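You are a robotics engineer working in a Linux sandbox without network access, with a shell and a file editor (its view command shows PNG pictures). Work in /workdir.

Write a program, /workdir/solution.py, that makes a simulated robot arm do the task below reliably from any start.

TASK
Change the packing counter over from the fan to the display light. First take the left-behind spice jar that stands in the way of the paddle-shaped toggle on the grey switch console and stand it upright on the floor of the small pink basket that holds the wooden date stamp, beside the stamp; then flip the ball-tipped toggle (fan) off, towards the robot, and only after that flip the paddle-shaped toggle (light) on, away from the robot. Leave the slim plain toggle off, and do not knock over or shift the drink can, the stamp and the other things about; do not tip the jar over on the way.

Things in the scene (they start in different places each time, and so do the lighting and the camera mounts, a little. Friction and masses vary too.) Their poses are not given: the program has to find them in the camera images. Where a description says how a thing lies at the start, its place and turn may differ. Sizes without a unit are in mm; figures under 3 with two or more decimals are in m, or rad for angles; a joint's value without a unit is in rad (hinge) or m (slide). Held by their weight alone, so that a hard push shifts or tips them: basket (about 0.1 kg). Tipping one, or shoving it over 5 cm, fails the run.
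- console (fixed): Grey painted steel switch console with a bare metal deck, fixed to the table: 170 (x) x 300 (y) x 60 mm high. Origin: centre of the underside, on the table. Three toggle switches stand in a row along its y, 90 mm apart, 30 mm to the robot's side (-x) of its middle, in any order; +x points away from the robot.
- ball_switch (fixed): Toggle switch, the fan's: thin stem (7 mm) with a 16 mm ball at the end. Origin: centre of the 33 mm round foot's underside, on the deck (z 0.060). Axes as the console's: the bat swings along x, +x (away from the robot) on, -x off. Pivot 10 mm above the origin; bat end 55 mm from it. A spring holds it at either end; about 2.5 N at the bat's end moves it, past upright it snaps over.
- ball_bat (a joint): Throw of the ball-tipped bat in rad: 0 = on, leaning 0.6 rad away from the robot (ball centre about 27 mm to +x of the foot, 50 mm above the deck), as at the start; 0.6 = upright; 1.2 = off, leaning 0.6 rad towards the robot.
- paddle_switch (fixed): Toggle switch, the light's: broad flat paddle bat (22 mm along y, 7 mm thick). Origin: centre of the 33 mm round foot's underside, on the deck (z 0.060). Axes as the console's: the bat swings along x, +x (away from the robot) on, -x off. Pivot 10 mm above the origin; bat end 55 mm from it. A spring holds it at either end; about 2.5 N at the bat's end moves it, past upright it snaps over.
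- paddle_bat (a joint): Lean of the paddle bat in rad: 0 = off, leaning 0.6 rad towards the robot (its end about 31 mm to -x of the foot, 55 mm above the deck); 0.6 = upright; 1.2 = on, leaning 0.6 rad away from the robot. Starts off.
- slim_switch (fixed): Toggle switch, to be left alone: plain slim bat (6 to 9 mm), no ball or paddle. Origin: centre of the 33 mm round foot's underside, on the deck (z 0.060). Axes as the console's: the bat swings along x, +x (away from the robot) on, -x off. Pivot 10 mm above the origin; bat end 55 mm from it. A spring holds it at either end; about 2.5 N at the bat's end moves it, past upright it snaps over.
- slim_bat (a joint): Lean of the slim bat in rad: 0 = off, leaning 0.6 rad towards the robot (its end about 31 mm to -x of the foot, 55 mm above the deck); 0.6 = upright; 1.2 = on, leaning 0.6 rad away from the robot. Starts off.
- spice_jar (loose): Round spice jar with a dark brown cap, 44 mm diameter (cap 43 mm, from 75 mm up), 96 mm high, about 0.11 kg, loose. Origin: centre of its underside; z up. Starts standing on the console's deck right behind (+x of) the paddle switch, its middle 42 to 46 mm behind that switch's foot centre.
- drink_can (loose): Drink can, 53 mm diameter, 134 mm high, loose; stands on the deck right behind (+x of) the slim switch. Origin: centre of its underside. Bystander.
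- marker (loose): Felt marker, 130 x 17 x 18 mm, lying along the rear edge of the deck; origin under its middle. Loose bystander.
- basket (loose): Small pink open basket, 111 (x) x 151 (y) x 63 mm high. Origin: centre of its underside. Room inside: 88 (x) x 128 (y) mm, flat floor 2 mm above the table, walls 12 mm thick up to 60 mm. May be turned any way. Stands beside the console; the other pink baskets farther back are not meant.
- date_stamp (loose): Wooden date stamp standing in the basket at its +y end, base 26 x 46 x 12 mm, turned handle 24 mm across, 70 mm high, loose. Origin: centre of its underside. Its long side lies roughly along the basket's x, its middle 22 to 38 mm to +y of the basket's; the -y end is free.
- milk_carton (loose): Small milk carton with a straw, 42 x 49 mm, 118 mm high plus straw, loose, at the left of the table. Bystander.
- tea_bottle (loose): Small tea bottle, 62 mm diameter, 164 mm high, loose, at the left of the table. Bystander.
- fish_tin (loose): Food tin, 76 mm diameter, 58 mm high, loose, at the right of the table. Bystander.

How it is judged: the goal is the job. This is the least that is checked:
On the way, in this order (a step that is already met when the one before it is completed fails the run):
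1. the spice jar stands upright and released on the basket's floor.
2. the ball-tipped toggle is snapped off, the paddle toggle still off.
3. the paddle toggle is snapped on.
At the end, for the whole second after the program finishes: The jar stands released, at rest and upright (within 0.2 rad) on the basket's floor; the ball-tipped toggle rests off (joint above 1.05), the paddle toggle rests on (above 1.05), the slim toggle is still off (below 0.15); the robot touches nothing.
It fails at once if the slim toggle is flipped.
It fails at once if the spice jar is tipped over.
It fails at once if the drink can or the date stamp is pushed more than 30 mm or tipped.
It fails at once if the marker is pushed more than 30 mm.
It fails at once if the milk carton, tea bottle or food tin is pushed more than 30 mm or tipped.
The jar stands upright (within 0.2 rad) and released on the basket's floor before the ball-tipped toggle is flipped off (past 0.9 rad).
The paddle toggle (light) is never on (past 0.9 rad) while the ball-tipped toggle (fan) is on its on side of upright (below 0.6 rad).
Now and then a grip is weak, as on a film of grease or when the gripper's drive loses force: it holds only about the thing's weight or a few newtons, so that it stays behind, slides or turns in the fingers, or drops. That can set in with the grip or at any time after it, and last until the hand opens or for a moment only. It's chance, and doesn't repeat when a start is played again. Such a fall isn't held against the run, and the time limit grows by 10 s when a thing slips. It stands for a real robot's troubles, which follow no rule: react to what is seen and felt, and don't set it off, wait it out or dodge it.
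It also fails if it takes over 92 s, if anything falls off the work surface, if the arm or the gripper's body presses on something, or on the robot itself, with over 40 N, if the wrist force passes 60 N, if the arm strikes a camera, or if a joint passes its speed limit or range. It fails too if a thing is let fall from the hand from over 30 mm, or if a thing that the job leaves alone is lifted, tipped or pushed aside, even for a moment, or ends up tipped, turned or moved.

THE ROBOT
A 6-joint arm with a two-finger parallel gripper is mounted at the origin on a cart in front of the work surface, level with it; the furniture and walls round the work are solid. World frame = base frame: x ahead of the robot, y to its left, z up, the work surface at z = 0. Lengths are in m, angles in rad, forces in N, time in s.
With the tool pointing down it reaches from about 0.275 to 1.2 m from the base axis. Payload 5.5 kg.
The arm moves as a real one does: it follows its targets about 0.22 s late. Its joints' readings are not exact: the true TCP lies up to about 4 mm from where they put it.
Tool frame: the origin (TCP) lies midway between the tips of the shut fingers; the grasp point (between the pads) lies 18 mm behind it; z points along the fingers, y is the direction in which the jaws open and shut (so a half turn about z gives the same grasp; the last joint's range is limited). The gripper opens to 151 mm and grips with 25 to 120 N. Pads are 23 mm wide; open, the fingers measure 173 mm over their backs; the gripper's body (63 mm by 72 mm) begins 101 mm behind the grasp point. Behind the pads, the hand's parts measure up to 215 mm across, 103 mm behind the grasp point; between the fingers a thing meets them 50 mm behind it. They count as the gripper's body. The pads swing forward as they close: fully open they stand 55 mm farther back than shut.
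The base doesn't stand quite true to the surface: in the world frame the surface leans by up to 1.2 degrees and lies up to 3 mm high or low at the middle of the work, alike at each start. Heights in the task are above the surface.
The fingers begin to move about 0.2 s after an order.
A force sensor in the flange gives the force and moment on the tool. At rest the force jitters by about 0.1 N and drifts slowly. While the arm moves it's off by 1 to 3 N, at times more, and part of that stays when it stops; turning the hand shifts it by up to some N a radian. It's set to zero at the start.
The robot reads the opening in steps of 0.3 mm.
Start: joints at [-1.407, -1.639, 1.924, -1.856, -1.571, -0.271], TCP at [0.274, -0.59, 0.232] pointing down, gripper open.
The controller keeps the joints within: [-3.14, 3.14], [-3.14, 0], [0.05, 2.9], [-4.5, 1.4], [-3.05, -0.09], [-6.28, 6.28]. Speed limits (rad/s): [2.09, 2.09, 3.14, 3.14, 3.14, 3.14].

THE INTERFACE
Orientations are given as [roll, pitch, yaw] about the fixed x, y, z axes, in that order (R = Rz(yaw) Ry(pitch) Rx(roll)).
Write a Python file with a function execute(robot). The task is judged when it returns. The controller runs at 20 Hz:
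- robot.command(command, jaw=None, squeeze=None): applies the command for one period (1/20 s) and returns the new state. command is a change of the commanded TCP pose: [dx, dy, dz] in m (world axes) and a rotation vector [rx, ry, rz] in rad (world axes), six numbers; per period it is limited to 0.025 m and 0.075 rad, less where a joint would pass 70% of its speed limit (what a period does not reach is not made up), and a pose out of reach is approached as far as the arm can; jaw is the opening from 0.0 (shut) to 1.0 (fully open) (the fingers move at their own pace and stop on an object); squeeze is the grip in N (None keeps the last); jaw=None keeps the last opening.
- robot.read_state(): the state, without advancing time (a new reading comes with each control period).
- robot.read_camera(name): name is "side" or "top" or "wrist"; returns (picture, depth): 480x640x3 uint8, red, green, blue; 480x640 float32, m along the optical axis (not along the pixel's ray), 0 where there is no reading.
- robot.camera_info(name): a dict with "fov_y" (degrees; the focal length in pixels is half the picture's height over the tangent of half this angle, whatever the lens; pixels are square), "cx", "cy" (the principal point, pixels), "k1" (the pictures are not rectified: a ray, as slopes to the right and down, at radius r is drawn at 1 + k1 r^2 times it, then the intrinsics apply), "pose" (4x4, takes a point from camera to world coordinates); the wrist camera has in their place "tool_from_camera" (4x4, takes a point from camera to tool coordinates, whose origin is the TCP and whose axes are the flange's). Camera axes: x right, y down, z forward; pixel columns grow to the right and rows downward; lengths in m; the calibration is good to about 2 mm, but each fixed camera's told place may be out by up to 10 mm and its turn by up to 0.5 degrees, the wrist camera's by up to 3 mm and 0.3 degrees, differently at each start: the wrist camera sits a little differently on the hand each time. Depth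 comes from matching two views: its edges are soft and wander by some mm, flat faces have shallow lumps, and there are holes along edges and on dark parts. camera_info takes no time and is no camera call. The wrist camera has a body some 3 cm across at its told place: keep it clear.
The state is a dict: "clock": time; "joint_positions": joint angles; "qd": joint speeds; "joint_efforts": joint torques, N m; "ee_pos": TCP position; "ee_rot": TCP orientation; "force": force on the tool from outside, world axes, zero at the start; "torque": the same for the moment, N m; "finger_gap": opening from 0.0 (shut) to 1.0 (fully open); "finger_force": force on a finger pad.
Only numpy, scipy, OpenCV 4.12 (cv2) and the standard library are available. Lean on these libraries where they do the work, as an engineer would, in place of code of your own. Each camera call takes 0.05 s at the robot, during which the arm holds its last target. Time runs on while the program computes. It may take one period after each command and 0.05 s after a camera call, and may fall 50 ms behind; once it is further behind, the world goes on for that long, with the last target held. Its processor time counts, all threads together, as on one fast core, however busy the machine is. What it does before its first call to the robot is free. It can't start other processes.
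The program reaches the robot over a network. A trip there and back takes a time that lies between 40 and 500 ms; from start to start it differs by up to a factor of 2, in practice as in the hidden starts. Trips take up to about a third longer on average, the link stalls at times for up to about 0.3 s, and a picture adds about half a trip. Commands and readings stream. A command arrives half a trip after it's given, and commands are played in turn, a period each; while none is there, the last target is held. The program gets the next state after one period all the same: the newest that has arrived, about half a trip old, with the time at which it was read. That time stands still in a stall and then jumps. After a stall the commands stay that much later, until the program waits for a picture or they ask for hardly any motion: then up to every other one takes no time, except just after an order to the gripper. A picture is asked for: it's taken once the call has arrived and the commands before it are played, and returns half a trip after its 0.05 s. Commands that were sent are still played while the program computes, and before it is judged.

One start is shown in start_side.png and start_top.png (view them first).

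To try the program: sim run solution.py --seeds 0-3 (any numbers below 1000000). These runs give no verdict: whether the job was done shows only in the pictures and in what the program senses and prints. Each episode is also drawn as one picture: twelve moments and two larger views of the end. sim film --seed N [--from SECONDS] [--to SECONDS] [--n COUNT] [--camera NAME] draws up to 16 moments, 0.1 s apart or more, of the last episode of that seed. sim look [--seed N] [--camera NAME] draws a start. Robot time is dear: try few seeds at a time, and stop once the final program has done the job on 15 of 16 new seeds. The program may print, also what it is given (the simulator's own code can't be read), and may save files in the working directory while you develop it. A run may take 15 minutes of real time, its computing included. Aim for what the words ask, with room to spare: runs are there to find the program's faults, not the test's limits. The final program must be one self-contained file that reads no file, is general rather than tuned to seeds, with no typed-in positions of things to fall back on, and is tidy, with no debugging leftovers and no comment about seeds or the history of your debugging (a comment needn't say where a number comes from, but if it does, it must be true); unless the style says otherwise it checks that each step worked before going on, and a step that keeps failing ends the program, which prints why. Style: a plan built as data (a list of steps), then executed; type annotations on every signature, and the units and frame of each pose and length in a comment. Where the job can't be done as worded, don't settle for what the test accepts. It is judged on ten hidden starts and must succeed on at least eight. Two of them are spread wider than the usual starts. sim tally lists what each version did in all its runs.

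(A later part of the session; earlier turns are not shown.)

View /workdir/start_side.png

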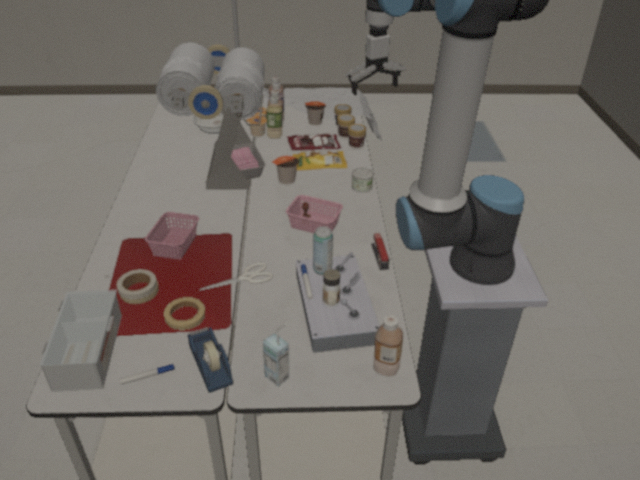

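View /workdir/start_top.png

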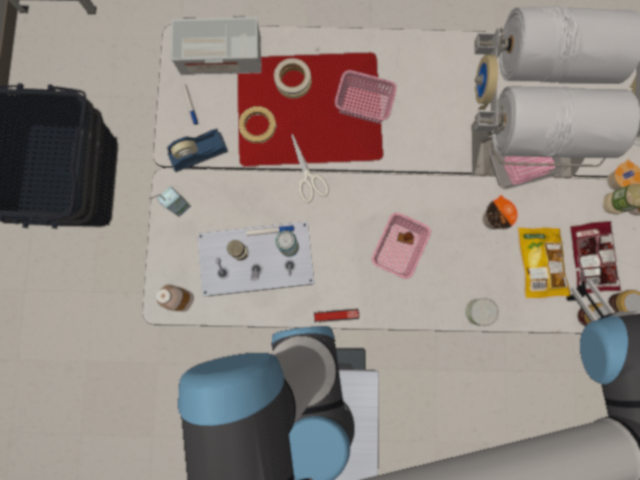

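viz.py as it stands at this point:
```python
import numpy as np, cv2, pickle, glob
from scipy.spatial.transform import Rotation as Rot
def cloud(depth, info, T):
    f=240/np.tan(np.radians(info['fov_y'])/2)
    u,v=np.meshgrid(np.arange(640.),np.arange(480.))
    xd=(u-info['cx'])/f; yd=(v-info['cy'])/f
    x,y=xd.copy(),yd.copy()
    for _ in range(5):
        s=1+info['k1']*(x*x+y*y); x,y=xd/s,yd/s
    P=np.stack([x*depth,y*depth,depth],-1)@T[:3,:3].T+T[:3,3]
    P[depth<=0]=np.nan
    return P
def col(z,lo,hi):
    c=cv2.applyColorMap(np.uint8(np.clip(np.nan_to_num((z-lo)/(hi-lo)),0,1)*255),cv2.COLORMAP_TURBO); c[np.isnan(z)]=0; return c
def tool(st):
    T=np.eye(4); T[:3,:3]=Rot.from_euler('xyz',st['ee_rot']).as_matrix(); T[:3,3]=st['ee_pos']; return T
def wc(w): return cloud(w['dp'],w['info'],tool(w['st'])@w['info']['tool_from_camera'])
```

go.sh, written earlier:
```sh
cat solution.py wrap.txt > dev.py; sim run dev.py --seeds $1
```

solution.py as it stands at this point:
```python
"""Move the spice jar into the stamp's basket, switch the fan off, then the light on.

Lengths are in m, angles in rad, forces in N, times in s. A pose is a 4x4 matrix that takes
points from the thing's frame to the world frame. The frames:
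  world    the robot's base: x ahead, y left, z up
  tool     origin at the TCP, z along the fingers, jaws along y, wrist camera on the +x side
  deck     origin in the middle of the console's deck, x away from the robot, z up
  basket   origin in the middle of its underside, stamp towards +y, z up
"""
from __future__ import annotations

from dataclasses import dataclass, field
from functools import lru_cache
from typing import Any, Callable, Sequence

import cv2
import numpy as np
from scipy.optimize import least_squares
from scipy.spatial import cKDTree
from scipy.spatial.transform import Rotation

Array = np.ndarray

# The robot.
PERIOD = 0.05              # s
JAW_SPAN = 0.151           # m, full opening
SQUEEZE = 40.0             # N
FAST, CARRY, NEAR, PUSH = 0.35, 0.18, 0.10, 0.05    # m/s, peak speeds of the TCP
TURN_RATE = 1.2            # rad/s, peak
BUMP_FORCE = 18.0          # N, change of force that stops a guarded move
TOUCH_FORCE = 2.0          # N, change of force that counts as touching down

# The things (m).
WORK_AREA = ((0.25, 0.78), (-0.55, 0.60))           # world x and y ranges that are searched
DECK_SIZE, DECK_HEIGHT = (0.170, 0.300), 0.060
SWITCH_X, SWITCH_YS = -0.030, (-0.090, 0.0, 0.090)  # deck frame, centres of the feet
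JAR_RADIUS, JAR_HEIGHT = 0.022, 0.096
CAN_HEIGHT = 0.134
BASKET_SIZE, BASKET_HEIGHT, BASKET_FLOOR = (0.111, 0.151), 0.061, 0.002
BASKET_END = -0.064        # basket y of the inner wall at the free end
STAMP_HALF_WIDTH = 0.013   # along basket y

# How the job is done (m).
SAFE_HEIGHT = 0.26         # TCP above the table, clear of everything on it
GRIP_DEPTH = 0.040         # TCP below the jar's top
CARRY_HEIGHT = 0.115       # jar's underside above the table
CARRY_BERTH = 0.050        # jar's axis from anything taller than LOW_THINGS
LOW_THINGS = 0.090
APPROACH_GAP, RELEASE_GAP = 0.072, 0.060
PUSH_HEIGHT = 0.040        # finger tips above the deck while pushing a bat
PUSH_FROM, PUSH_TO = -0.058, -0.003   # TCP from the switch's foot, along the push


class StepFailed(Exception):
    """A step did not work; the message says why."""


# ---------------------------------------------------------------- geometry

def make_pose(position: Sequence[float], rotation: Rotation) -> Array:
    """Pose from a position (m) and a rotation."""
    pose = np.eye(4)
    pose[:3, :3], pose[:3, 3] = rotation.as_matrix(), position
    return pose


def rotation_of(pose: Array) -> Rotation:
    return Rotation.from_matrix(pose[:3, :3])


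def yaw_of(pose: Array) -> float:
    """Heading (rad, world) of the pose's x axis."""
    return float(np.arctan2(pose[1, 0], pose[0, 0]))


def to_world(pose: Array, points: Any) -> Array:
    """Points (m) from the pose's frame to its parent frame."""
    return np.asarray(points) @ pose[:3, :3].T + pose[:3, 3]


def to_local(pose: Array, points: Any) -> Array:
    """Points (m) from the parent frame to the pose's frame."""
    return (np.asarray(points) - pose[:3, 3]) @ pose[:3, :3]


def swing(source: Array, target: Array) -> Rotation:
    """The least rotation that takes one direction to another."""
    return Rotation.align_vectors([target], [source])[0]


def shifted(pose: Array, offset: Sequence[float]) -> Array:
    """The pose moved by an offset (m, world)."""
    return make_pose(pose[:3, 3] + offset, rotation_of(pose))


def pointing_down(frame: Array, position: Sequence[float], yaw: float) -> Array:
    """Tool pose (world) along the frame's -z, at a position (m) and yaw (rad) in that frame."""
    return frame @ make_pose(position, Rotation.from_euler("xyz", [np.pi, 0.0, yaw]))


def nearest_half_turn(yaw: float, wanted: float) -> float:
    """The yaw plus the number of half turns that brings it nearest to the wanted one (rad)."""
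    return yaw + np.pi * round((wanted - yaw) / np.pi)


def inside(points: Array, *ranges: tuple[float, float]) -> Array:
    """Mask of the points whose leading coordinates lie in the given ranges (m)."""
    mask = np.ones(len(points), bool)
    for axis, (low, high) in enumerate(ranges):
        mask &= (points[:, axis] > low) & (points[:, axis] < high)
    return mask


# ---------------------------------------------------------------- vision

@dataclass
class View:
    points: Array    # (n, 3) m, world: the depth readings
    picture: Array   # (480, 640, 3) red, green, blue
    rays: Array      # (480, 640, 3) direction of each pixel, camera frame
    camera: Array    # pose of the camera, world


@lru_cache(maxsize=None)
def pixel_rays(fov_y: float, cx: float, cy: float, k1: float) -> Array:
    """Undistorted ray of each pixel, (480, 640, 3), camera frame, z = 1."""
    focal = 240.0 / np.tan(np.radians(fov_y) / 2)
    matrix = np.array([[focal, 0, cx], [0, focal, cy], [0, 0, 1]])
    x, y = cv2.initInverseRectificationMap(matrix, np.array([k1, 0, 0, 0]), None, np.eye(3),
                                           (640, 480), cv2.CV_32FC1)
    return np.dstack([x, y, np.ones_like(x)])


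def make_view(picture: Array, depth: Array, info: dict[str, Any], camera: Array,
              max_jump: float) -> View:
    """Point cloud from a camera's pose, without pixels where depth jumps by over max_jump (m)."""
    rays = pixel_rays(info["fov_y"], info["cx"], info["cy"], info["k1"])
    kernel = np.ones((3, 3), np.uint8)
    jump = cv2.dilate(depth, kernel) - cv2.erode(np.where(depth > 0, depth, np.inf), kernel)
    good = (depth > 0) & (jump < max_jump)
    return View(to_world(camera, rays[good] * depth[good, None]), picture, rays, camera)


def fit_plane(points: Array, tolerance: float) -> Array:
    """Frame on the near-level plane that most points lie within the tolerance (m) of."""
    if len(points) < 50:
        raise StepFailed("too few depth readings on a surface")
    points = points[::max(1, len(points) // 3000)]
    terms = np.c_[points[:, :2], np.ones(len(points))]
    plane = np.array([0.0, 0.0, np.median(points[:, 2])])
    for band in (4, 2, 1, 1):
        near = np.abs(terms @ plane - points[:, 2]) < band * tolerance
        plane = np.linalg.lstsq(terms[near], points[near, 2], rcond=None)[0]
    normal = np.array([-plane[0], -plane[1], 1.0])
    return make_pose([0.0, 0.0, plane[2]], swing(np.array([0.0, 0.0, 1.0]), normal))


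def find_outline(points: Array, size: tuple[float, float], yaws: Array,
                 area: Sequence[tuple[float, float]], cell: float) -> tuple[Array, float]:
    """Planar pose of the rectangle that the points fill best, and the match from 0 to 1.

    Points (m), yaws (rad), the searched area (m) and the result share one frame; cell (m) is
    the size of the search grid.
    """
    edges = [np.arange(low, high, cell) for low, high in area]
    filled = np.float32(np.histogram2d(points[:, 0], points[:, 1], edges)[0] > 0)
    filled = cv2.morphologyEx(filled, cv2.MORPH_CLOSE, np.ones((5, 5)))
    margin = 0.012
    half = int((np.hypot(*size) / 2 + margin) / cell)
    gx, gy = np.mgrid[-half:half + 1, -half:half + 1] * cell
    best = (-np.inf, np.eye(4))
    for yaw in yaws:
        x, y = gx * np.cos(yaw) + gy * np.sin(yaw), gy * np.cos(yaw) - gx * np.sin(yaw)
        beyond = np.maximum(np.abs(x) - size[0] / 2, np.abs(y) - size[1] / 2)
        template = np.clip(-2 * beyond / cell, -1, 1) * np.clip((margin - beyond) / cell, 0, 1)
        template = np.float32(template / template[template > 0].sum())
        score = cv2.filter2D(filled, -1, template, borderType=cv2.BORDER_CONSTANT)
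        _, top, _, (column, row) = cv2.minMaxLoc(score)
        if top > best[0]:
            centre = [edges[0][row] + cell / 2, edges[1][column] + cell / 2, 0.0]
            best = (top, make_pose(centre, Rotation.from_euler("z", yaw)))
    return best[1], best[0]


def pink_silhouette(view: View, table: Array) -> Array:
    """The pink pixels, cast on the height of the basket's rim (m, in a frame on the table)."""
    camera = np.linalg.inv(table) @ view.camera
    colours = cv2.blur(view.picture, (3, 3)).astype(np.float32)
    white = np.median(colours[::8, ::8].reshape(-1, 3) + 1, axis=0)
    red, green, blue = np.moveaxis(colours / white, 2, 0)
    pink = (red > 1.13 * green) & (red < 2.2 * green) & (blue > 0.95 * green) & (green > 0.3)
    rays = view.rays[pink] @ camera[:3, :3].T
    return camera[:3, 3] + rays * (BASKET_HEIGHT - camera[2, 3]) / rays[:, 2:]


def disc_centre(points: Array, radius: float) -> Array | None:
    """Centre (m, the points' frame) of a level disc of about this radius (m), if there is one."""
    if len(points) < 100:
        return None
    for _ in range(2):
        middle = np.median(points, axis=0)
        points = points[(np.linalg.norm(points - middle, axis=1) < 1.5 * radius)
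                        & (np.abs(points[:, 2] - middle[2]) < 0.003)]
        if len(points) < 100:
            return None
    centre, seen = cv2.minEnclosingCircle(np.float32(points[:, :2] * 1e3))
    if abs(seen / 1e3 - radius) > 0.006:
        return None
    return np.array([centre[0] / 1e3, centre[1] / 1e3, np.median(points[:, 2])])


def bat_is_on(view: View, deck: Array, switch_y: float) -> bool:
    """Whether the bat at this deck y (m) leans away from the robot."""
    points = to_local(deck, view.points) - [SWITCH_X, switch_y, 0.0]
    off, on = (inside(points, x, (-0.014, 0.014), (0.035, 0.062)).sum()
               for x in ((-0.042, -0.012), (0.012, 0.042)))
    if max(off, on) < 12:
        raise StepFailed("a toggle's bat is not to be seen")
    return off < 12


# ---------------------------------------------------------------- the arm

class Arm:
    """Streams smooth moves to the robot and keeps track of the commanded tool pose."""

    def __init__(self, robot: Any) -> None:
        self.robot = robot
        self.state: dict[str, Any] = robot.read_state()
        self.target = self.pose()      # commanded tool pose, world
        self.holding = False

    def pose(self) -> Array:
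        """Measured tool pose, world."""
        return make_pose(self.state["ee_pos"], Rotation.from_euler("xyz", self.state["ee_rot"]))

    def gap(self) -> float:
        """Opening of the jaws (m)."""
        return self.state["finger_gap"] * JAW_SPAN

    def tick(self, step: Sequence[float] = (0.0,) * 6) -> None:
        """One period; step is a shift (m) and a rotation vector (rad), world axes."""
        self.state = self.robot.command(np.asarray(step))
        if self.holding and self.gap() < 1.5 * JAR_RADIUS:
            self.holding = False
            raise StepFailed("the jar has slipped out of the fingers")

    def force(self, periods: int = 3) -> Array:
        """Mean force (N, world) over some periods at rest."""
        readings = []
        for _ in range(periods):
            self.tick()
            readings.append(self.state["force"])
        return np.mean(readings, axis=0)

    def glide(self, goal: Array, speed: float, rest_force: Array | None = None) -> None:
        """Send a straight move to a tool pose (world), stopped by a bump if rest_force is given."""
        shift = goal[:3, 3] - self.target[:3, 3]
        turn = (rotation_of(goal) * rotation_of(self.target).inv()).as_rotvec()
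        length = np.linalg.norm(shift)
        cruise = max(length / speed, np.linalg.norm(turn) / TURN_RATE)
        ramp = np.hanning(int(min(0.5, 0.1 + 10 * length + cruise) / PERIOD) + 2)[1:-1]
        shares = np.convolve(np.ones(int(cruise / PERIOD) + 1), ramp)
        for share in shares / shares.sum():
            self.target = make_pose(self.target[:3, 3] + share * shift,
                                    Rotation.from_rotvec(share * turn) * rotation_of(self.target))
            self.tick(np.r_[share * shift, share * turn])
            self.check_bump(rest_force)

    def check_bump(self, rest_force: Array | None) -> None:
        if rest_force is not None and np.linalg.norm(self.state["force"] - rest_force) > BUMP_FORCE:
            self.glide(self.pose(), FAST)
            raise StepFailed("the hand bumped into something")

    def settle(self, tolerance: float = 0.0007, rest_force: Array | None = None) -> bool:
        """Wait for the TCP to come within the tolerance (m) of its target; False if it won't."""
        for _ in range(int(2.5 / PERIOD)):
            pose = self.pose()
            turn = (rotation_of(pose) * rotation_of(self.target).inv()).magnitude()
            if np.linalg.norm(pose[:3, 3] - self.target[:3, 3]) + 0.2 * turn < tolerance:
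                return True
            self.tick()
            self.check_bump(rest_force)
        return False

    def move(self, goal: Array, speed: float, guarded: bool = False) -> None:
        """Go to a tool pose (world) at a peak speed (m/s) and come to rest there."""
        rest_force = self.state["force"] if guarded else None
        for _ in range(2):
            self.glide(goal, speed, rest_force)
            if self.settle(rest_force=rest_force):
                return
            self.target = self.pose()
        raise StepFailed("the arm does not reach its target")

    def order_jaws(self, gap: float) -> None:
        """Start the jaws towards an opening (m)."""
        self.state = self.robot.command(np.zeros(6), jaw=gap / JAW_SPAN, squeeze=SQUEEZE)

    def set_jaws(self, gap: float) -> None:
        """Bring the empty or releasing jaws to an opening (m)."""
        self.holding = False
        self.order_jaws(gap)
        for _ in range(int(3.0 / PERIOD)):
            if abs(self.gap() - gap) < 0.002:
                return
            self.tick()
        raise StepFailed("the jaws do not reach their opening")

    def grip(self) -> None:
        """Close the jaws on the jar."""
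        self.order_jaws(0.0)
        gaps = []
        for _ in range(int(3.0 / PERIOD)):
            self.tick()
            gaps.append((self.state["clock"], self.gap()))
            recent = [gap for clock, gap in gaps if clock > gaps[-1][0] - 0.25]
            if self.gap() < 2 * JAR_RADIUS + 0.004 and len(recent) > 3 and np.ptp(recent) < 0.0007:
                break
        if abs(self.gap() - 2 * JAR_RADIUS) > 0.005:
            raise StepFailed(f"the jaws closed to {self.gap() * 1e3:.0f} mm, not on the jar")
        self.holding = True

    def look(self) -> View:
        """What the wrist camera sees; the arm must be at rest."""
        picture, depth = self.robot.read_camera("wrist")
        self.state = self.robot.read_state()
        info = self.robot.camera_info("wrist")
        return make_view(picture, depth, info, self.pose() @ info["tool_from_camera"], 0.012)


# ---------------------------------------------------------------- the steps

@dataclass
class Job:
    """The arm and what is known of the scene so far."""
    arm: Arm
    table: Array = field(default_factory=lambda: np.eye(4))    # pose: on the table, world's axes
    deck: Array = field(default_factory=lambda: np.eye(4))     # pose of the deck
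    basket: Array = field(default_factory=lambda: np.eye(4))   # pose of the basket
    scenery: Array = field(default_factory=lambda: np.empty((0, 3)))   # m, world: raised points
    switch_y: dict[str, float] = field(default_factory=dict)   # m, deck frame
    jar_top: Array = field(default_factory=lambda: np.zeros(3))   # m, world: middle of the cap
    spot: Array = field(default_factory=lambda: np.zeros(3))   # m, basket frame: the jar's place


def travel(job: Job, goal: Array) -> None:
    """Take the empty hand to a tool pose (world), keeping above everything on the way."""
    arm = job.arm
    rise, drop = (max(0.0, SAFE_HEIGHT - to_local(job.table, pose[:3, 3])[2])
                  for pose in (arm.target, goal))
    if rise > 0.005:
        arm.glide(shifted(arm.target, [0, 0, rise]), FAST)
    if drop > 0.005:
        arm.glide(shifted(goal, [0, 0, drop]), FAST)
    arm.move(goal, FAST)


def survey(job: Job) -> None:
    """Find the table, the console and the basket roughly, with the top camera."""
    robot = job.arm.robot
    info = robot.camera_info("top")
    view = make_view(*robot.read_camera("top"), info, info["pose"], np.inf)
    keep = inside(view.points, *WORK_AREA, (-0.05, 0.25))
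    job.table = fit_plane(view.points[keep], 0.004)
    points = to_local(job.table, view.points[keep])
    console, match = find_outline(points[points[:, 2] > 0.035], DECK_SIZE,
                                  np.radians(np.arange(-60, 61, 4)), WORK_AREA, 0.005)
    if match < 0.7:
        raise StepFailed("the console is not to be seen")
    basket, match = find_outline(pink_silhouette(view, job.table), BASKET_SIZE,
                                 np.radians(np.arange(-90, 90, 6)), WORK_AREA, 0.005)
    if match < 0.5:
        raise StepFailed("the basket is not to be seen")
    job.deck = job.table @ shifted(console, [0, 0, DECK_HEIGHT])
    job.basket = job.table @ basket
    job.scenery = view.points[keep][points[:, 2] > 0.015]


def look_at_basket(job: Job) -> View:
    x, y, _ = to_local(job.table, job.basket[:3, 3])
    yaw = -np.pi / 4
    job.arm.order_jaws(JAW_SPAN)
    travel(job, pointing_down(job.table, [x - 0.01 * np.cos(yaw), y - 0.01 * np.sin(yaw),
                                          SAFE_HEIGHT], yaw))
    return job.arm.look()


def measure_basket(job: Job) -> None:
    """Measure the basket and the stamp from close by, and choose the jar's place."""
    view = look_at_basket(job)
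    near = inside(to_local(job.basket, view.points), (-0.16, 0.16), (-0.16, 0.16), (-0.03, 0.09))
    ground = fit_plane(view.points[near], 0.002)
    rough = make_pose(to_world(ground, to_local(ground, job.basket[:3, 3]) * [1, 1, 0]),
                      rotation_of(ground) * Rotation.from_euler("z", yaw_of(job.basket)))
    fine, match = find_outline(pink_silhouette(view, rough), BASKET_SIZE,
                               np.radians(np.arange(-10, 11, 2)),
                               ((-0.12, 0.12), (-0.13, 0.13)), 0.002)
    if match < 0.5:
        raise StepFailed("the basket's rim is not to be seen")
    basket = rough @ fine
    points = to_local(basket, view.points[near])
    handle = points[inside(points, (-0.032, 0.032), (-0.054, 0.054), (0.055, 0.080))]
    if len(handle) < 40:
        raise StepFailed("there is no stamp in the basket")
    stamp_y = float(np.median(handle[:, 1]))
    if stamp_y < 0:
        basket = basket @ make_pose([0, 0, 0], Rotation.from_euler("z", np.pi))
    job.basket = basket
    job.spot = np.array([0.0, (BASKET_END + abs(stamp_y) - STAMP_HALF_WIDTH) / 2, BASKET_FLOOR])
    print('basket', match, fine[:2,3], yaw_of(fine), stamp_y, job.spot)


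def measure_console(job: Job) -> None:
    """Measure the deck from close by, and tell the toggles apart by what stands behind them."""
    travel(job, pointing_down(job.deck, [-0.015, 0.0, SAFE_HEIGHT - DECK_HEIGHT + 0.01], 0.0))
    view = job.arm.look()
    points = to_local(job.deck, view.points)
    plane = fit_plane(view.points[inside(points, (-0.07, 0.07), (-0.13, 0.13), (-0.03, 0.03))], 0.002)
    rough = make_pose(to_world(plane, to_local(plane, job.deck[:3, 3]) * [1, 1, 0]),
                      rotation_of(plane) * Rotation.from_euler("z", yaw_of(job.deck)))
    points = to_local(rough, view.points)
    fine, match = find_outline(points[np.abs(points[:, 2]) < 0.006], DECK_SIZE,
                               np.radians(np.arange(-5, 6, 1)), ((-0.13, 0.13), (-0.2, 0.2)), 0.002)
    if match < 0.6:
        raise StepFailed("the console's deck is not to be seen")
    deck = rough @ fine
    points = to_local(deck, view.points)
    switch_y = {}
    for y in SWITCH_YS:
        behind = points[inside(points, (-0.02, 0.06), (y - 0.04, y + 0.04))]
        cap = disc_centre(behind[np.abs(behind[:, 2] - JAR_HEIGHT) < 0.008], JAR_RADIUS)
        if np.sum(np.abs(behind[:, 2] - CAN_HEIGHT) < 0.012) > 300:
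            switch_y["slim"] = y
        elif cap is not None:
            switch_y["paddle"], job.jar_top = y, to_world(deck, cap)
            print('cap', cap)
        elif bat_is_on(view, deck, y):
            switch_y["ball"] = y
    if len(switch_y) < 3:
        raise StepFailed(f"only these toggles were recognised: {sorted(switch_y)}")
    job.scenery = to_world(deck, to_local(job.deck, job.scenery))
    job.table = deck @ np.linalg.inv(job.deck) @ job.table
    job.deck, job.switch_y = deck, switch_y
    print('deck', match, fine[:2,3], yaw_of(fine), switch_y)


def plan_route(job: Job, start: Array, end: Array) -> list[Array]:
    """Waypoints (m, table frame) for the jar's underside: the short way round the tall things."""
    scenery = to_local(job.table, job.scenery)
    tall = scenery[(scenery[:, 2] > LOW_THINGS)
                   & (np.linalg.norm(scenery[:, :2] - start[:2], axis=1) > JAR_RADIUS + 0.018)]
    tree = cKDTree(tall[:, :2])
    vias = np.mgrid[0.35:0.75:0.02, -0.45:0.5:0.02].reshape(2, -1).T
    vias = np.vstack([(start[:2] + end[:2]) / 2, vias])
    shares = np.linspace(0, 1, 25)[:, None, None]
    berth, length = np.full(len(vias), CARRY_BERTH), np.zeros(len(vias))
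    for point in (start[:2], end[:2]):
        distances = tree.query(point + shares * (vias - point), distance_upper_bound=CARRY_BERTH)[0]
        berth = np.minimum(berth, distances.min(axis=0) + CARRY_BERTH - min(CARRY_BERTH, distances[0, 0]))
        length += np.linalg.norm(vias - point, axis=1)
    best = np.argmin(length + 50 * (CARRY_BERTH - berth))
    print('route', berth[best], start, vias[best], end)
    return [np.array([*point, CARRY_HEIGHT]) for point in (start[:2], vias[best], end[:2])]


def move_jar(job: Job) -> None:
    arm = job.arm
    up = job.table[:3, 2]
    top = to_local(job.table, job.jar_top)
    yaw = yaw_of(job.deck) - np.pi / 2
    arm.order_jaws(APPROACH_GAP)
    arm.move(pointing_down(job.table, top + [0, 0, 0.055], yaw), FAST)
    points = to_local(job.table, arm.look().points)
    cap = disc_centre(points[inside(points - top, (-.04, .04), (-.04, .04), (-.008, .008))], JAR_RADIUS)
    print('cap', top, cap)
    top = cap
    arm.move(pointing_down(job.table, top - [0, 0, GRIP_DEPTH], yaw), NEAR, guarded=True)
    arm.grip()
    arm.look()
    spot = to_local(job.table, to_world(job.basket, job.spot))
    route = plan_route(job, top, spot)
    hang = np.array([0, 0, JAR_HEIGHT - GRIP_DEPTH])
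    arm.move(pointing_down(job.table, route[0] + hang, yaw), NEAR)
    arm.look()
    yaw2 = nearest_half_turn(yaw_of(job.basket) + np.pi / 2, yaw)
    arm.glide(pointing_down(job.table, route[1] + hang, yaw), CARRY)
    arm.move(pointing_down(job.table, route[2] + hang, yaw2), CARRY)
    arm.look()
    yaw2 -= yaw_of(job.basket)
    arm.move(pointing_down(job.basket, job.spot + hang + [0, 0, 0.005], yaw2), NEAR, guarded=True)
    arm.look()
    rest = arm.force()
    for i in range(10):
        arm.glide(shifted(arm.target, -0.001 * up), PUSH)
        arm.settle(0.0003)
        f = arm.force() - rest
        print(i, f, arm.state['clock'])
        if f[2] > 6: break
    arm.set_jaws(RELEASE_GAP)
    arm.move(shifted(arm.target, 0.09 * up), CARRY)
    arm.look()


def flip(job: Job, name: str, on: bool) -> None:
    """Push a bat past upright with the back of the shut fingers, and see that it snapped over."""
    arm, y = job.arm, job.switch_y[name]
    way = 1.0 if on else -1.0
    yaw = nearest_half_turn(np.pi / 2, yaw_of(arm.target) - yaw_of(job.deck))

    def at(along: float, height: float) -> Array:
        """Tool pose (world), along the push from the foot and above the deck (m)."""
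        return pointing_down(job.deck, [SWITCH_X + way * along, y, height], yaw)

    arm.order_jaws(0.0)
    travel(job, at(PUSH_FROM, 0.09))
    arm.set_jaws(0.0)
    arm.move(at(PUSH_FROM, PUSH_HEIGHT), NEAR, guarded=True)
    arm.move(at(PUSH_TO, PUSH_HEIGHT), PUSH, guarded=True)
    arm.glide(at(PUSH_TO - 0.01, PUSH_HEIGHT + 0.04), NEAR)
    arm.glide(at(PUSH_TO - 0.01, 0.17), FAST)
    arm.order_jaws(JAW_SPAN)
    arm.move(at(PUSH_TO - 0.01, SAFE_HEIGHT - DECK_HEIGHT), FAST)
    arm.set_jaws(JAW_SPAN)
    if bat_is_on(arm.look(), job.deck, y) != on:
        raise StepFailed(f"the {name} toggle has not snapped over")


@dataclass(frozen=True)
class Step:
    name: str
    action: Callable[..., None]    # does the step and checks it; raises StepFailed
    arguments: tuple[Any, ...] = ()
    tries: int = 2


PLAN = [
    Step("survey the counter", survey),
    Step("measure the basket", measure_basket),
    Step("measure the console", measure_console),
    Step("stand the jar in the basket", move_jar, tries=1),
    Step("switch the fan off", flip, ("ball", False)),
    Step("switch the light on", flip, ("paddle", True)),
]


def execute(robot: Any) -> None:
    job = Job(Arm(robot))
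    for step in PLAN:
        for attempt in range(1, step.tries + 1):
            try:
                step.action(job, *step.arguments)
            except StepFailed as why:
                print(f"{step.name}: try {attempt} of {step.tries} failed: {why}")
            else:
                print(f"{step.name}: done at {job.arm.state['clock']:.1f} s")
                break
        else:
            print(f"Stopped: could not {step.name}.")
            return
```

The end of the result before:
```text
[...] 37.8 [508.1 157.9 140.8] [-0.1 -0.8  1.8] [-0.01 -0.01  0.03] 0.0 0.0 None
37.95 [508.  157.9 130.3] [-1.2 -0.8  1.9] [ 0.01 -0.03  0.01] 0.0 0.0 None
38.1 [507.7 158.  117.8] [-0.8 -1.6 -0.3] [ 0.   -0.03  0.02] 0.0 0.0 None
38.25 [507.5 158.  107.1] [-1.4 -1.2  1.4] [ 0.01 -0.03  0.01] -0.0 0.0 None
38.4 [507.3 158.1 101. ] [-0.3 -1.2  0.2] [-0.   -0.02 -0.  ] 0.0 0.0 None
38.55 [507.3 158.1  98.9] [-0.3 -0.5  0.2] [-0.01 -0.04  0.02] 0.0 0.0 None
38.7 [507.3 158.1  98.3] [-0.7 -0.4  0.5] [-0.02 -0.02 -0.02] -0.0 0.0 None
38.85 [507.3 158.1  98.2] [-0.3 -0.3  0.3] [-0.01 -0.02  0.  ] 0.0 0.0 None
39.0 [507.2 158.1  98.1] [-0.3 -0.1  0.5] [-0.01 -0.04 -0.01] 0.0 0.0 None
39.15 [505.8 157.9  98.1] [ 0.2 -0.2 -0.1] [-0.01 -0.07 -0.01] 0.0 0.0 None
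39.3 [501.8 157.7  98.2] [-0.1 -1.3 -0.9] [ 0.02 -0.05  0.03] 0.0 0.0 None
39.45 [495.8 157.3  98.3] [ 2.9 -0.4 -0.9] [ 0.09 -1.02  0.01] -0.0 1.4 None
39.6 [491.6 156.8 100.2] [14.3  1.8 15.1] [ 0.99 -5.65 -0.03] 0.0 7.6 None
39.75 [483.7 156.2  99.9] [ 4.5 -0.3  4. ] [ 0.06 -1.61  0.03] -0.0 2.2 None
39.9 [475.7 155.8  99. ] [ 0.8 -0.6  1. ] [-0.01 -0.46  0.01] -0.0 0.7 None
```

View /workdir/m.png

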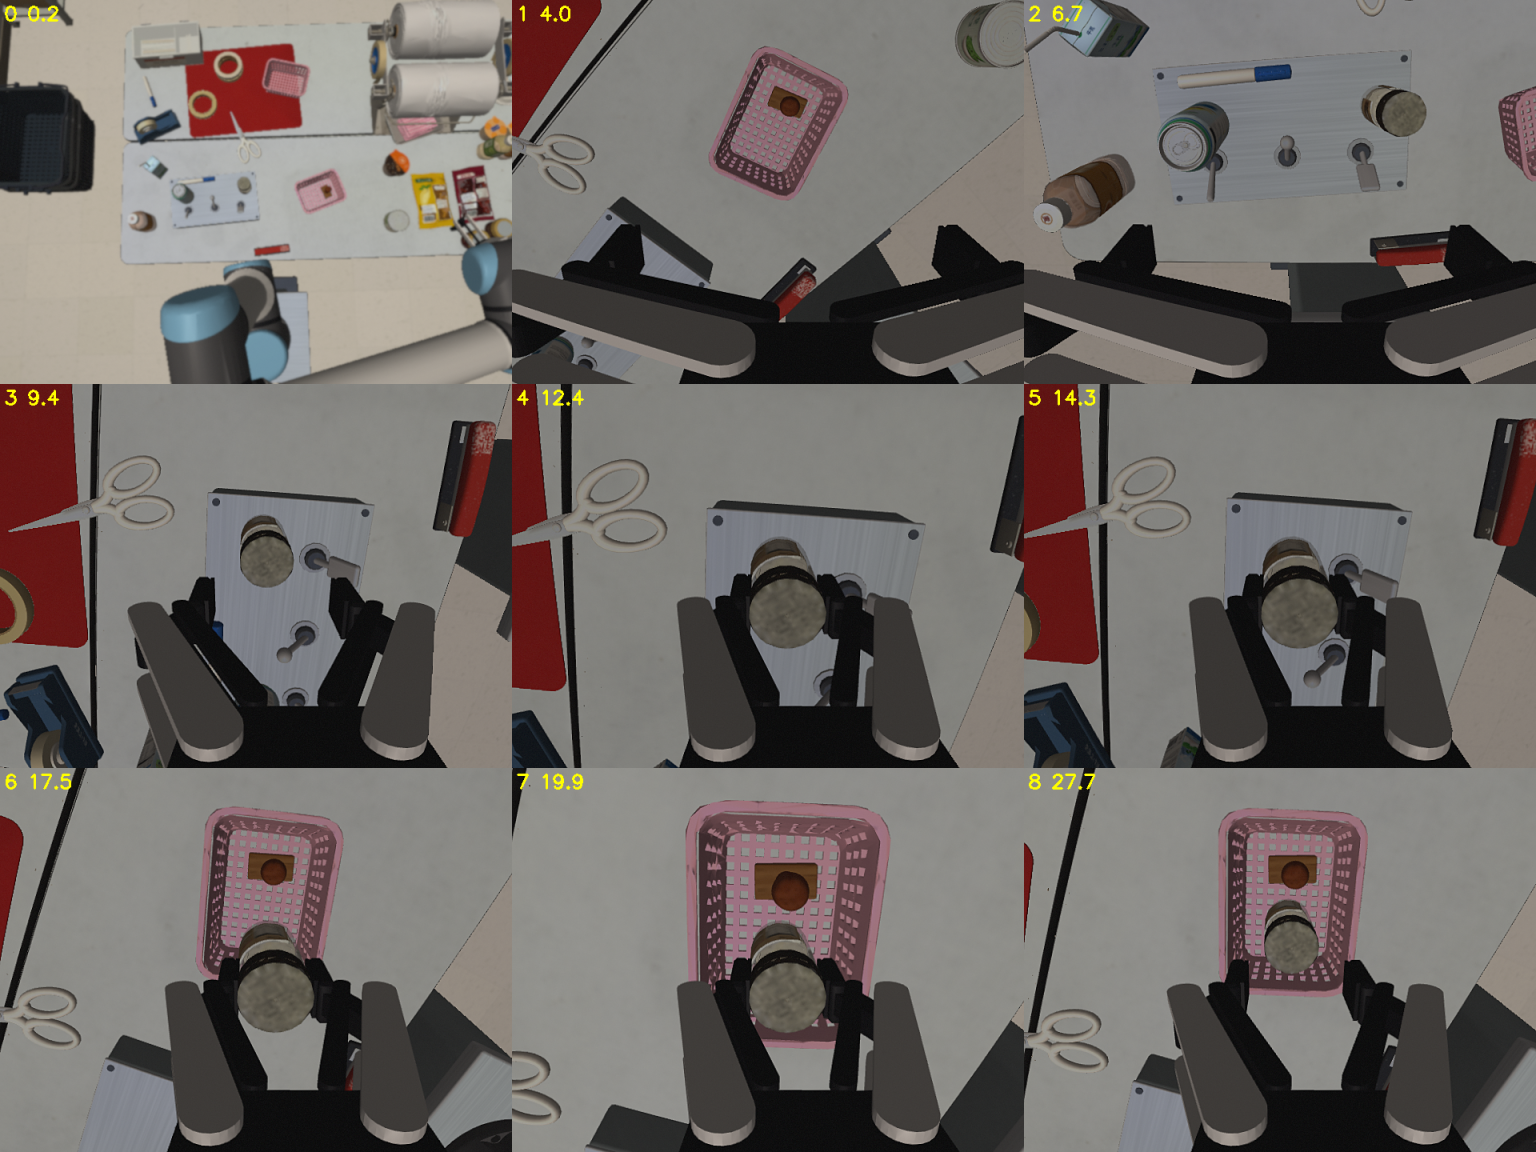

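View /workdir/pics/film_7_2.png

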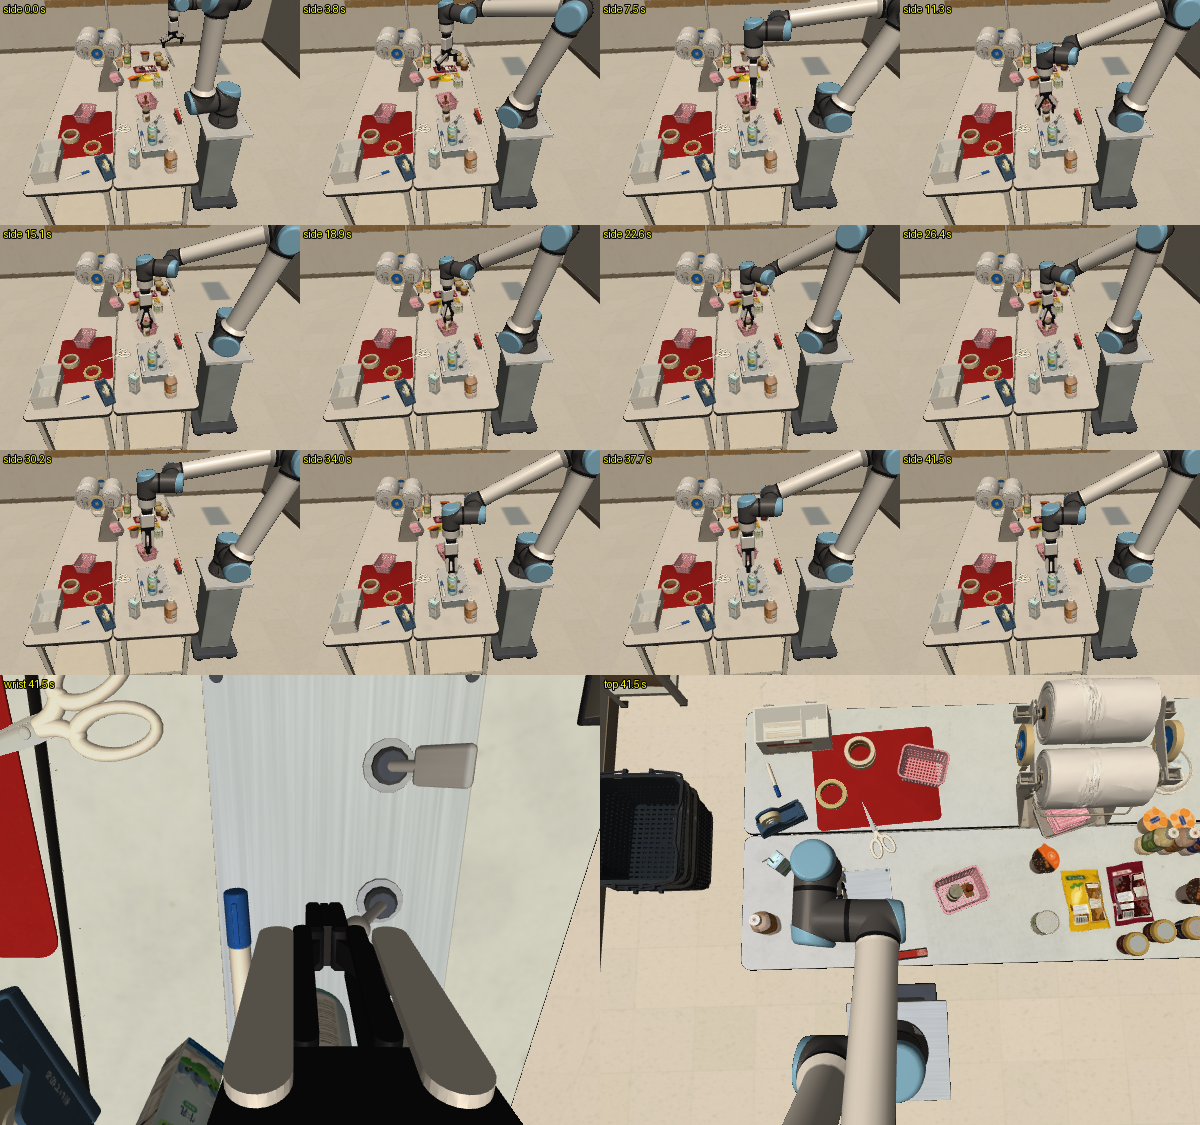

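```bash
cd /workdir; python3 - <<'E'
s=open('solution.py').read()
def rep(a,b):
    global s
    assert s.count(a)==1,(a,s.count(a)); s=s.replace(a,b)
rep('''PUSH_HEIGHT = 0.040        # finger tips above the deck while pushing a bat
PUSH_FROM, PUSH_TO = -0.058, -0.003   # TCP from the switch's foot, along the push
''','''# TCP while pushing a bat: (along the push from the switch's foot, above the deck). It rises with
# the bat's end, as friction would lock a level push.
PUSH_PATH = ((-0.058, 0.024), (-0.030, 0.043), (-0.002, 0.049))
''')
rep('TOUCH_FORCE = 2.0 ','TOUCH_FORCE = 3.0 ')
rep('''def bat_is_on(''','''def standing_jar(view: View, table: Array, near: Array, reach: float) -> Array | None:
    """Underside (m, table frame) of the upright jar within reach (m) of a place in that frame."""
    points = to_local(table, view.points)
    points = points[np.linalg.norm(points[:, :2] - near[:2], axis=1) < reach + JAR_RADIUS]
    found = []
    for floor in (0.0, DECK_HEIGHT):
        for blob in blobs(points[np.abs(points[:, 2] - floor - JAR_HEIGHT) < 0.007]):
            cap = disc_centre(blob, JAR_RADIUS)
            if cap is None:
                continue
            above = points[np.linalg.norm(points[:, :2] - cap[:2], axis=1) < JAR_RADIUS, 2]
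            if np.percentile(above, 97) < cap[2] + 0.005:
                found.append(cap - [0.0, 0.0, JAR_HEIGHT])
    return min(found, key=lambda jar: np.linalg.norm(jar[:2] - near[:2]), default=None)


def jar_in_hand(view: View, tool: Array) -> Array:
    """Pose (tool frame) of the held jar, from its cap: origin under it, z up its axis."""
    points = to_local(tool, view.points)
    points = points[inside(points, (-0.045, 0.045), (-0.016, 0.016), (-0.062, 0.0))]
    if len(points) < 300:
        raise StepFailed("the jar is not to be seen in the hand")
    points = points[::max(1, len(points) // 1500)]
    best = points[:0]
    for lean in np.arange(-0.7, 0.71, 0.05):       # it can only turn about the jaws' axis
        levels = points @ [np.sin(lean), 0.0, -np.cos(lean)]
        counts, edges = np.histogram(levels, np.arange(-0.04, 0.08, 0.001))
        level = edges[np.argmax(np.convolve(counts, np.ones(3), "same"))] + 0.0005
        flat = points[np.abs(levels - level) < 0.0015]
        best = max(best, flat, key=len)
    lean = float(np.arctan(np.polyfit(best[:, 0], best[:, 2], 1)[0]))
    frame = make_pose(best.mean(axis=0), Rotation.from_euler("y", np.pi - lean))
    low, high = np.percentile(to_local(frame, best)[:, 0], [1, 99])
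    if not 1.4 * JAR_RADIUS < high - low < 2.4 * JAR_RADIUS:
        raise StepFailed("the jar's cap is not to be seen in the hand")
    underside = to_world(frame, [(low + high) / 2, 0.0, -JAR_HEIGHT]) * [1, 0, 1]
    print('inhand', underside.round(4), round(lean,3), round(high-low,4), len(best))
    return make_pose(underside, Rotation.from_euler("y", np.pi - lean * (abs(lean) > 0.06)))


def bat_is_on(''')
rep('''def disc_centre(''','''def blobs(points: Array, cell: float = 0.003) -> list[Array]:
    """The points (m) in groups that hang together when seen from above, on a grid of cells (m)."""
    if len(points) == 0:
        return []
    rows, columns = ((points[:, :2] - points[:, :2].min(axis=0)) / cell).astype(int).T
    grid = np.zeros((rows.max() + 1, columns.max() + 1), np.uint8)
    grid[rows, columns] = 1
    labels = cv2.connectedComponents(grid)[1][rows, columns]
    return [points[labels == label] for label in np.flatnonzero(np.bincount(labels) > 100)]


def disc_centre(''')
rep('''    jar_top: Array = field(default_factory=lambda: np.zeros(3))   # m, world: middle of the cap
''','''    jar: Array = field(default_factory=lambda: np.zeros(3))    # m, table frame: its underside
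    held: Array = field(default_factory=lambda: np.eye(4))     # pose of the jar in the tool frame
''')
rep('''switch_y["paddle"], job.jar_top = y, to_world(deck, cap)
            print('cap', cap)''','''switch_y["paddle"], jar = y, to_world(deck, cap - [0.0, 0.0, JAR_HEIGHT])''')
rep('''    job.scenery = to_world(deck, to_local(job.deck, job.scenery))
    job.table = deck @ np.linalg.inv(job.deck) @ job.table
    job.deck, job.switch_y = deck, switch_y
''','''    correction = deck @ np.linalg.inv(job.deck)
    job.table = correction @ job.table
    job.deck, job.switch_y, job.jar = deck, switch_y, to_local(job.table, jar)
    job.scenery = to_world(correction, job.scenery)
''')
a=s.index('def move_jar'); b=s.index('def flip')
s=s[:a]+'''def jar_in_basket(job: Job) -> bool:
    jar = to_local(job.basket, to_world(job.table, job.jar))
    return not job.arm.holding and bool(inside(jar[None], (-0.03, 0.03), (-0.05, 0.05), (-0.004, 0.007))[0])


def jar_seen_to(job: Job) -> bool:
    return job.arm.holding or jar_in_basket(job)


def jar_held(job: Job) -> bool:
    return job.arm.holding


def hand_yaw(job: Job) -> float:
    """Yaw (rad, table frame) of the commanded tool pose."""
    return yaw_of(np.linalg.inv(job.table) @ job.arm.target)


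def holding_at(job: Job, underside: Array, yaw: float) -> Array:
    """Tool pose (world) that holds the jar upright at a place (m) and yaw (rad), table frame."""
    jar = make_pose(underside, Rotation.from_euler("z", yaw + np.pi))
    return job.table @ jar @ np.linalg.inv(job.held)


def grip_yaw(job: Job) -> float:
    return nearest_half_turn(yaw_of(job.deck) - yaw_of(job.table) + np.pi / 2, -np.pi / 2)


def find_jar(job: Job) -> None:
    """Hover over the jar and measure where it stands."""
    arm = job.arm
    arm.order_jaws(APPROACH_GAP)
    travel(job, pointing_down(job.table, job.jar + [0, 0, JAR_HEIGHT + 0.055], grip_yaw(job)))
    jar = standing_jar(arm.look(), job.table, job.jar, 0.02)
    print('jar', job.jar, jar)
    if jar is None:
        raise StepFailed("the jar is not standing where it was expected")
    job.jar = jar


def pick_up_jar(job: Job) -> None:
    arm = job.arm
    yaw = hand_yaw(job)
    arm.set_jaws(APPROACH_GAP)
    grip = pointing_down(job.table, job.jar + [0, 0, JAR_HEIGHT - GRIP_DEPTH], yaw)
    arm.move(grip, NEAR, guarded=True)
    arm.grip()
    arm.move(shifted(grip, [0, 0, 0.015]), NEAR)
    job.held = jar_in_hand(arm.look(), arm.pose())


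def place_in_basket(job: Job) -> tuple[Array, float]:
    """The jar's place (m) and the hand's yaw (rad) there, table frame: jaws across the basket."""
    yaw = nearest_half_turn(yaw_of(job.basket) - yaw_of(job.table) + np.pi / 2, grip_yaw(job))
    return to_local(job.table, to_world(job.basket, job.spot)), yaw


def carry_jar(job: Job) -> None:
    arm = job.arm
    spot, yaw = place_in_basket(job)
    start = to_local(job.table, (arm.target @ job.held)[:3, 3])
    lifted, via, end = plan_route(job, start, spot)
    first_yaw = hand_yaw(job)
    arm.glide(holding_at(job, lifted, first_yaw), NEAR)
    arm.glide(holding_at(job, via, first_yaw), CARRY)
    arm.move(holding_at(job, end, yaw), CARRY)
    job.held = jar_in_hand(arm.look(), arm.pose())


def set_down(job: Job, spot: Array, yaw: float) -> None:
    arm = job.arm
    arm.move(holding_at(job, spot + [0, 0, 0.020], yaw), NEAR, guarded=True)
    job.held = jar_in_hand(arm.look(), arm.pose())
    arm.move(holding_at(job, spot + [0, 0, 0.002], yaw), PUSH, guarded=True)
    arm.touch_down(0.006)
    job.jar = spot
    arm.set_jaws(RELEASE_GAP)
    arm.move(shifted(arm.target, [0, 0, 0.095]), CARRY)


def set_jar_in_basket(job: Job) -> None:
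    set_down(job, *place_in_basket(job))
    jar = standing_jar(job.arm.look(), job.table, job.jar, 0.03)
    print('placed', job.jar, jar)
    if jar is None:
        raise StepFailed("the jar is not standing where it was released")
    job.jar = jar
    if not jar_in_basket(job):
        raise StepFailed("the jar is not on the basket's floor")


'''+s[b:]
rep('''    def order_jaws(''','''    def touch_down(self, depth: float) -> None:
        """Sink in small steps, by depth (m) at most, until what is held bears on something."""
        rest_force = self.force()
        for _ in range(int(depth / 0.001)):
            self.glide(shifted(self.target, [0.0, 0.0, -0.001]), PUSH)
            for _ in range(int(1.5 / PERIOD)):
                self.tick()
                if self.state["force"][2] - rest_force[2] > TOUCH_FORCE:
                    print('touch',self.state['ee_pos'])
                    return
                if self.state["ee_pos"][2] - self.target[2, 3] < 0.0003:
                    break

    def order_jaws(''')
a=s.index('    travel(job, at(PUSH_FROM'); b=s.index('    arm.set_jaws(JAW_SPAN)\n    if bat')
s=s[:a]+'''    start, middle, end = PUSH_PATH
    travel(job, at(start[0], 0.09))
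    arm.set_jaws(0.0)
    arm.move(at(*start), NEAR, guarded=True)
    arm.glide(at(*middle), PUSH, arm.state["force"])
    arm.move(at(*end), PUSH, guarded=True)
    arm.glide(at(end[0] - 0.01, 0.09), NEAR)
    arm.glide(at(end[0] - 0.01, 0.17), FAST)
    arm.order_jaws(JAW_SPAN)
    arm.move(at(end[0] - 0.01, SAFE_HEIGHT - DECK_HEIGHT), FAST)
'''+s[b:]
rep('''    Step("stand the jar in the basket", move_jar, tries=1),
''','''    Step("find the jar", find_jar, tries=1),
    Step("pick up the jar", pick_up_jar, tries=1),
    Step("carry the jar", carry_jar, tries=1),
    Step("stand the jar in the basket", set_jar_in_basket, tries=1),
''')
open('solution.py','w').write(s)
E
cat > t3.py <<'E'
import pickle,sys
from solution import *
import viz
def V(p): return make_view(p['im'],p['dp'],p['info'],viz.tool(p['st'])@p['info']['tool_from_camera'],0.012)
if __name__=='__main__':
  for t in ['58524','40597']:
    d=pickle.load(open(f'data/r_{t}.pkl','rb'))
    for i in (4,5,6,7): p=d['pics'][i]; jar_in_hand(V(p),viz.tool(p['st']))
    for i in (2,3,8): p=d['pics'][i]; print(standing_jar(V(p),np.eye(4),p['st']['ee_pos'],0.3))
E
python3 t3.py && sh go.sh 1-4
```

```text
inhand [0.0006 0.     0.0563] 0.002 0.0378 1302
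inhand [0.0006 0.     0.0563] 0.004 0.0376 1271
inhand [0.0007 0.     0.0563] 0.003 0.038 1304
inhand [0.0006 0.     0.0563] 0.001 0.0384 1302
[0.51518481 0.04813466 0.05771274]
None
None
inhand [ 0.0006 -0.      0.0564] -0.001 0.038 1299
inhand [ 0.0001 -0.      0.0564] 0.002 0.0379 1302
inhand [ 0.0001 -0.      0.0564] 0.002 0.0379 1286
inhand [ 0.0008 -0.      0.0564] -0.002 0.0378 1299
None
None
None
seed 1: ran (13.26 s, 1.2 s of it while the program computed)
  peaks (forces smoothed over 0.04 s; joint_speed as a share of its limit): {'wrist_N': 1.71, 'joint_speed': 0.49}
  printed:
    survey the counter: done at 0.0 s
    basket 0.826392650604248 [ 0.013 -0.003] -0.03490658503988659 0.03591708108792681 [ 0.         -0.02054146  0.002     ]
    measure the basket: done at 5.3 s
    deck 0.7300992012023926 [ 0.005 -0.009] -0.017453292519943295 {'ball': -0.09, 'paddle': 0.0, 'slim': 0.09}
    measure the console: done at 8.2 s
    jar [ 0.53468509 -0.12185486  0.05974025] None
    find the jar: try 1 of 1 failed: the jar is not standing where it was expected
    Stopped: could not find the jar.
    log 40597
seed 2: ran (11.71 s, 1.04 s of it while the program computed)
  peaks (forces smoothed over 0.04 s; joint_speed as a share of its limit): {'wrist_N': 1.65, 'joint_speed': 0.34}
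  printed:
    survey the counter: done at 0.0 s
    basket 0.793912947177887 [-0.003 -0.005] 0.06981317007977318 -0.029591891577338818 [ 0.         -0.02370405  0.002     ]
    measure the basket: done at 4.0 s
    deck 0.7301816940307617 [-0.009 -0.001] 0.06981317007977318 {'paddle': -0.09, 'ball': 0.0, 'slim': 0.09}
    measure the console: done at 6.7 s
    jar [0.51450296 0.04745782 0.06005014] None
    find the jar: try 1 of 1 failed: the jar is not standing where it was expected
    Stopped: could not find the jar.
    log 58524
seed 3: ran (12.73 s, 0.99 s of it while the program computed)
  peaks (forces smoothed over 0.04 s; joint_speed as a share of its limit): {'wrist_N': 1.66, 'joint_speed': 0.45}
  printed:
    survey the counter: done at 0.0 s
    basket 0.8029764890670776 [0.009 0.007] -0.03490658503988659 -0.034846699016094045 [ 0.         -0.02107665  0.002     ]
    measure the basket: done at 4.8 s
    deck 0.7306433320045471 [0.001 0.011] -0.03490658503988659 {'ball': -0.09, 'slim': 0.0, 'paddle': 0.09}
    measure the console: done at 7.5 s
    jar [ 0.46779554 -0.12257479  0.05937333] None
    find the jar: try 1 of 1 failed: the jar is not standing where it was expected
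    Stopped: could not find the jar.
    log 29789
seed 4: ran (11.77 s, 1.22 s of it while the program computed)
  peaks (forces smoothed over 0.04 s; joint_speed as a share of its limit): {'wrist_N': 1.68, 'joint_speed': 0.4}
  printed:
    survey the counter: done at 0.0 s
    basket 0.7878894209861755 [ 0.007 -0.017] 0.06981317007977318 -0.038094458372546464 [ 0.         -0.01945277  0.002     ]
    measure the basket: done at 3.7 s
    deck 0.7097141146659851 [ 0.007 -0.005] -0.017453292519943295 {'slim': -0.09, 'ball': 0.0, 'paddle': 0.09}
    measure the console: done at 6.7 s
    jar [0.48760239 0.34675656 0.06006447] None
    find the jar: try 1 of 1 failed: the jar is not standing where it was expected
    Stopped: could not find the jar.
    log 04769
seed 1 drawn, picture: /workdir/pics/film_11_1.png
seed 2 drawn, picture: /workdir/pics/film_11_2.png
seed 3 drawn, picture: /workdir/pics/film_11_3.png
seed 4 drawn, picture: /workdir/pics/film_11_4.png
4 run
```

```bash
cd /workdir; cat > t4.py <<'E'
from t3 import *
for t in ['58524','40597','29789','04769']:
    d=pickle.load(open(f'data/r_{t}.pkl','rb'))
    for i in (2,3):
        p=d['pics'][i]; P=V(p).points
        for b in blobs(P[abs(P[:,2]-.156)<.007]):
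            c=disc_centre(b,.022)
            if c is not None:
                a=P[np.linalg.norm(P[:,:2]-c[:2],axis=1)<.022,2]; print(t,i,c,len(b),np.percentile(a,[50,80,90,97]))
E
python3 t4.py
```

```text
58524 2 [0.41064636 0.40229794 0.16145541] 722 [0.1521863  0.16326935 0.16421611 0.16496876]
58524 2 [0.51481976 0.04807502 0.15371057] 2196 [0.15297481 0.15414563 0.1545782  0.15511162]
58524 3 [0.51537482 0.04813002 0.15366959] 3042 [0.34762021 0.3586669  0.36194961 0.36426597]
40597 2 [ 0.54413641 -0.13067896  0.15407873] 2567 [0.40331078 0.41038319 0.41293019 0.41450989]
40597 3 [ 0.53149786 -0.06371319  0.15629805] 621 [0.17295455 0.18932509 0.19009751 0.190968  ]
40597 3 [ 0.54718567 -0.13306281  0.15374467] 3102 [0.34900123 0.36068887 0.3636305  0.36573838]
29789 2 [ 0.4750907  -0.11342297  0.15724484] 2439 [0.37657782 0.40450614 0.40852053 0.41090998]
29789 3 [ 0.47243719 -0.11446976  0.15661868] 3251 [0.35286076 0.36531737 0.36837425 0.37042475]
04769 2 [0.49439835 0.1857518  0.15664569] 271 [0.1804717  0.18678916 0.38676293 0.39302578]
04769 2 [0.49781216 0.3396926  0.15148017] 2353 [0.38427401 0.39478893 0.39795838 0.40068146]
04769 3 [0.32728366 0.38323727 0.16085896] 1823 [0.14885508 0.16084654 0.16167905 0.1623641 ]
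04769 3 [0.49496866 0.33801529 0.15120117] 3001 [0.34590737 0.35920542 0.36245237 0.36465269]
```

```bash
cd /workdir; python3 - <<'E'
s=open('solution.py').read()
def rep(a,b):
    global s
    assert s.count(a)==1,(a,s.count(a)); s=s.replace(a,b)
rep('''            above = points[np.linalg.norm(points[:, :2] - cap[:2], axis=1) < JAR_RADIUS, 2]
            if np.percentile(above, 97) < cap[2] + 0.005:
''','''            over = np.linalg.norm(points[:, :2] - cap[:2], axis=1) < JAR_RADIUS - 0.004
            rise = points[over, 2] - cap[2]
            if np.mean(np.abs(rise[rise < 0.04]) < 0.0025) > 0.9:     # higher up is the hand
''')
rep('> 0.006:\n        return None','> 0.004:\n        return None')
open('solution.py','w').write(s)
E
cat > t4.py <<'E'
from t3 import *
for t in ['58524','40597','29789','04769']:
    d=pickle.load(open(f'data/r_{t}.pkl','rb'))
    for i in (2,3):
        p=d['pics'][i]; v=V(p); P=v.points
        for b in blobs(P[abs(P[:,2]-.156)<.007]):
            print(t,i,b.mean(0).round(3),standing_jar(v,np.eye(4),b.mean(0),.02))
E
python3 t4.py
```

```text
58524 2 [0.415 0.396 0.158] None
58524 2 [0.508 0.232 0.156] None
58524 2 [0.516 0.049 0.154] [0.51481976 0.04807502 0.05771057]
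58524 3 [0.515 0.047 0.154] [0.51537482 0.04813002 0.05766959]
40597 2 [ 0.545 -0.131  0.154] [ 0.54413641 -0.13067896  0.05807873]
40597 2 [ 0.546 -0.068  0.157] None
40597 3 [ 0.535 -0.075  0.156] None
40597 3 [ 0.548 -0.134  0.154] [ 0.54718567 -0.13306281  0.05774467]
29789 2 [ 0.476 -0.114  0.157] [ 0.4750907  -0.11342297  0.06124484]
29789 3 [ 0.473 -0.116  0.156] [ 0.47243719 -0.11446976  0.06061868]
04769 2 [0.497 0.191 0.156] None
04769 2 [0.498 0.339 0.151] [0.49781216 0.3396926  0.05548017]
04769 3 [0.33  0.381 0.159] None
04769 3 [0.495 0.337 0.151] [0.49496866 0.33801529 0.05520117]
```

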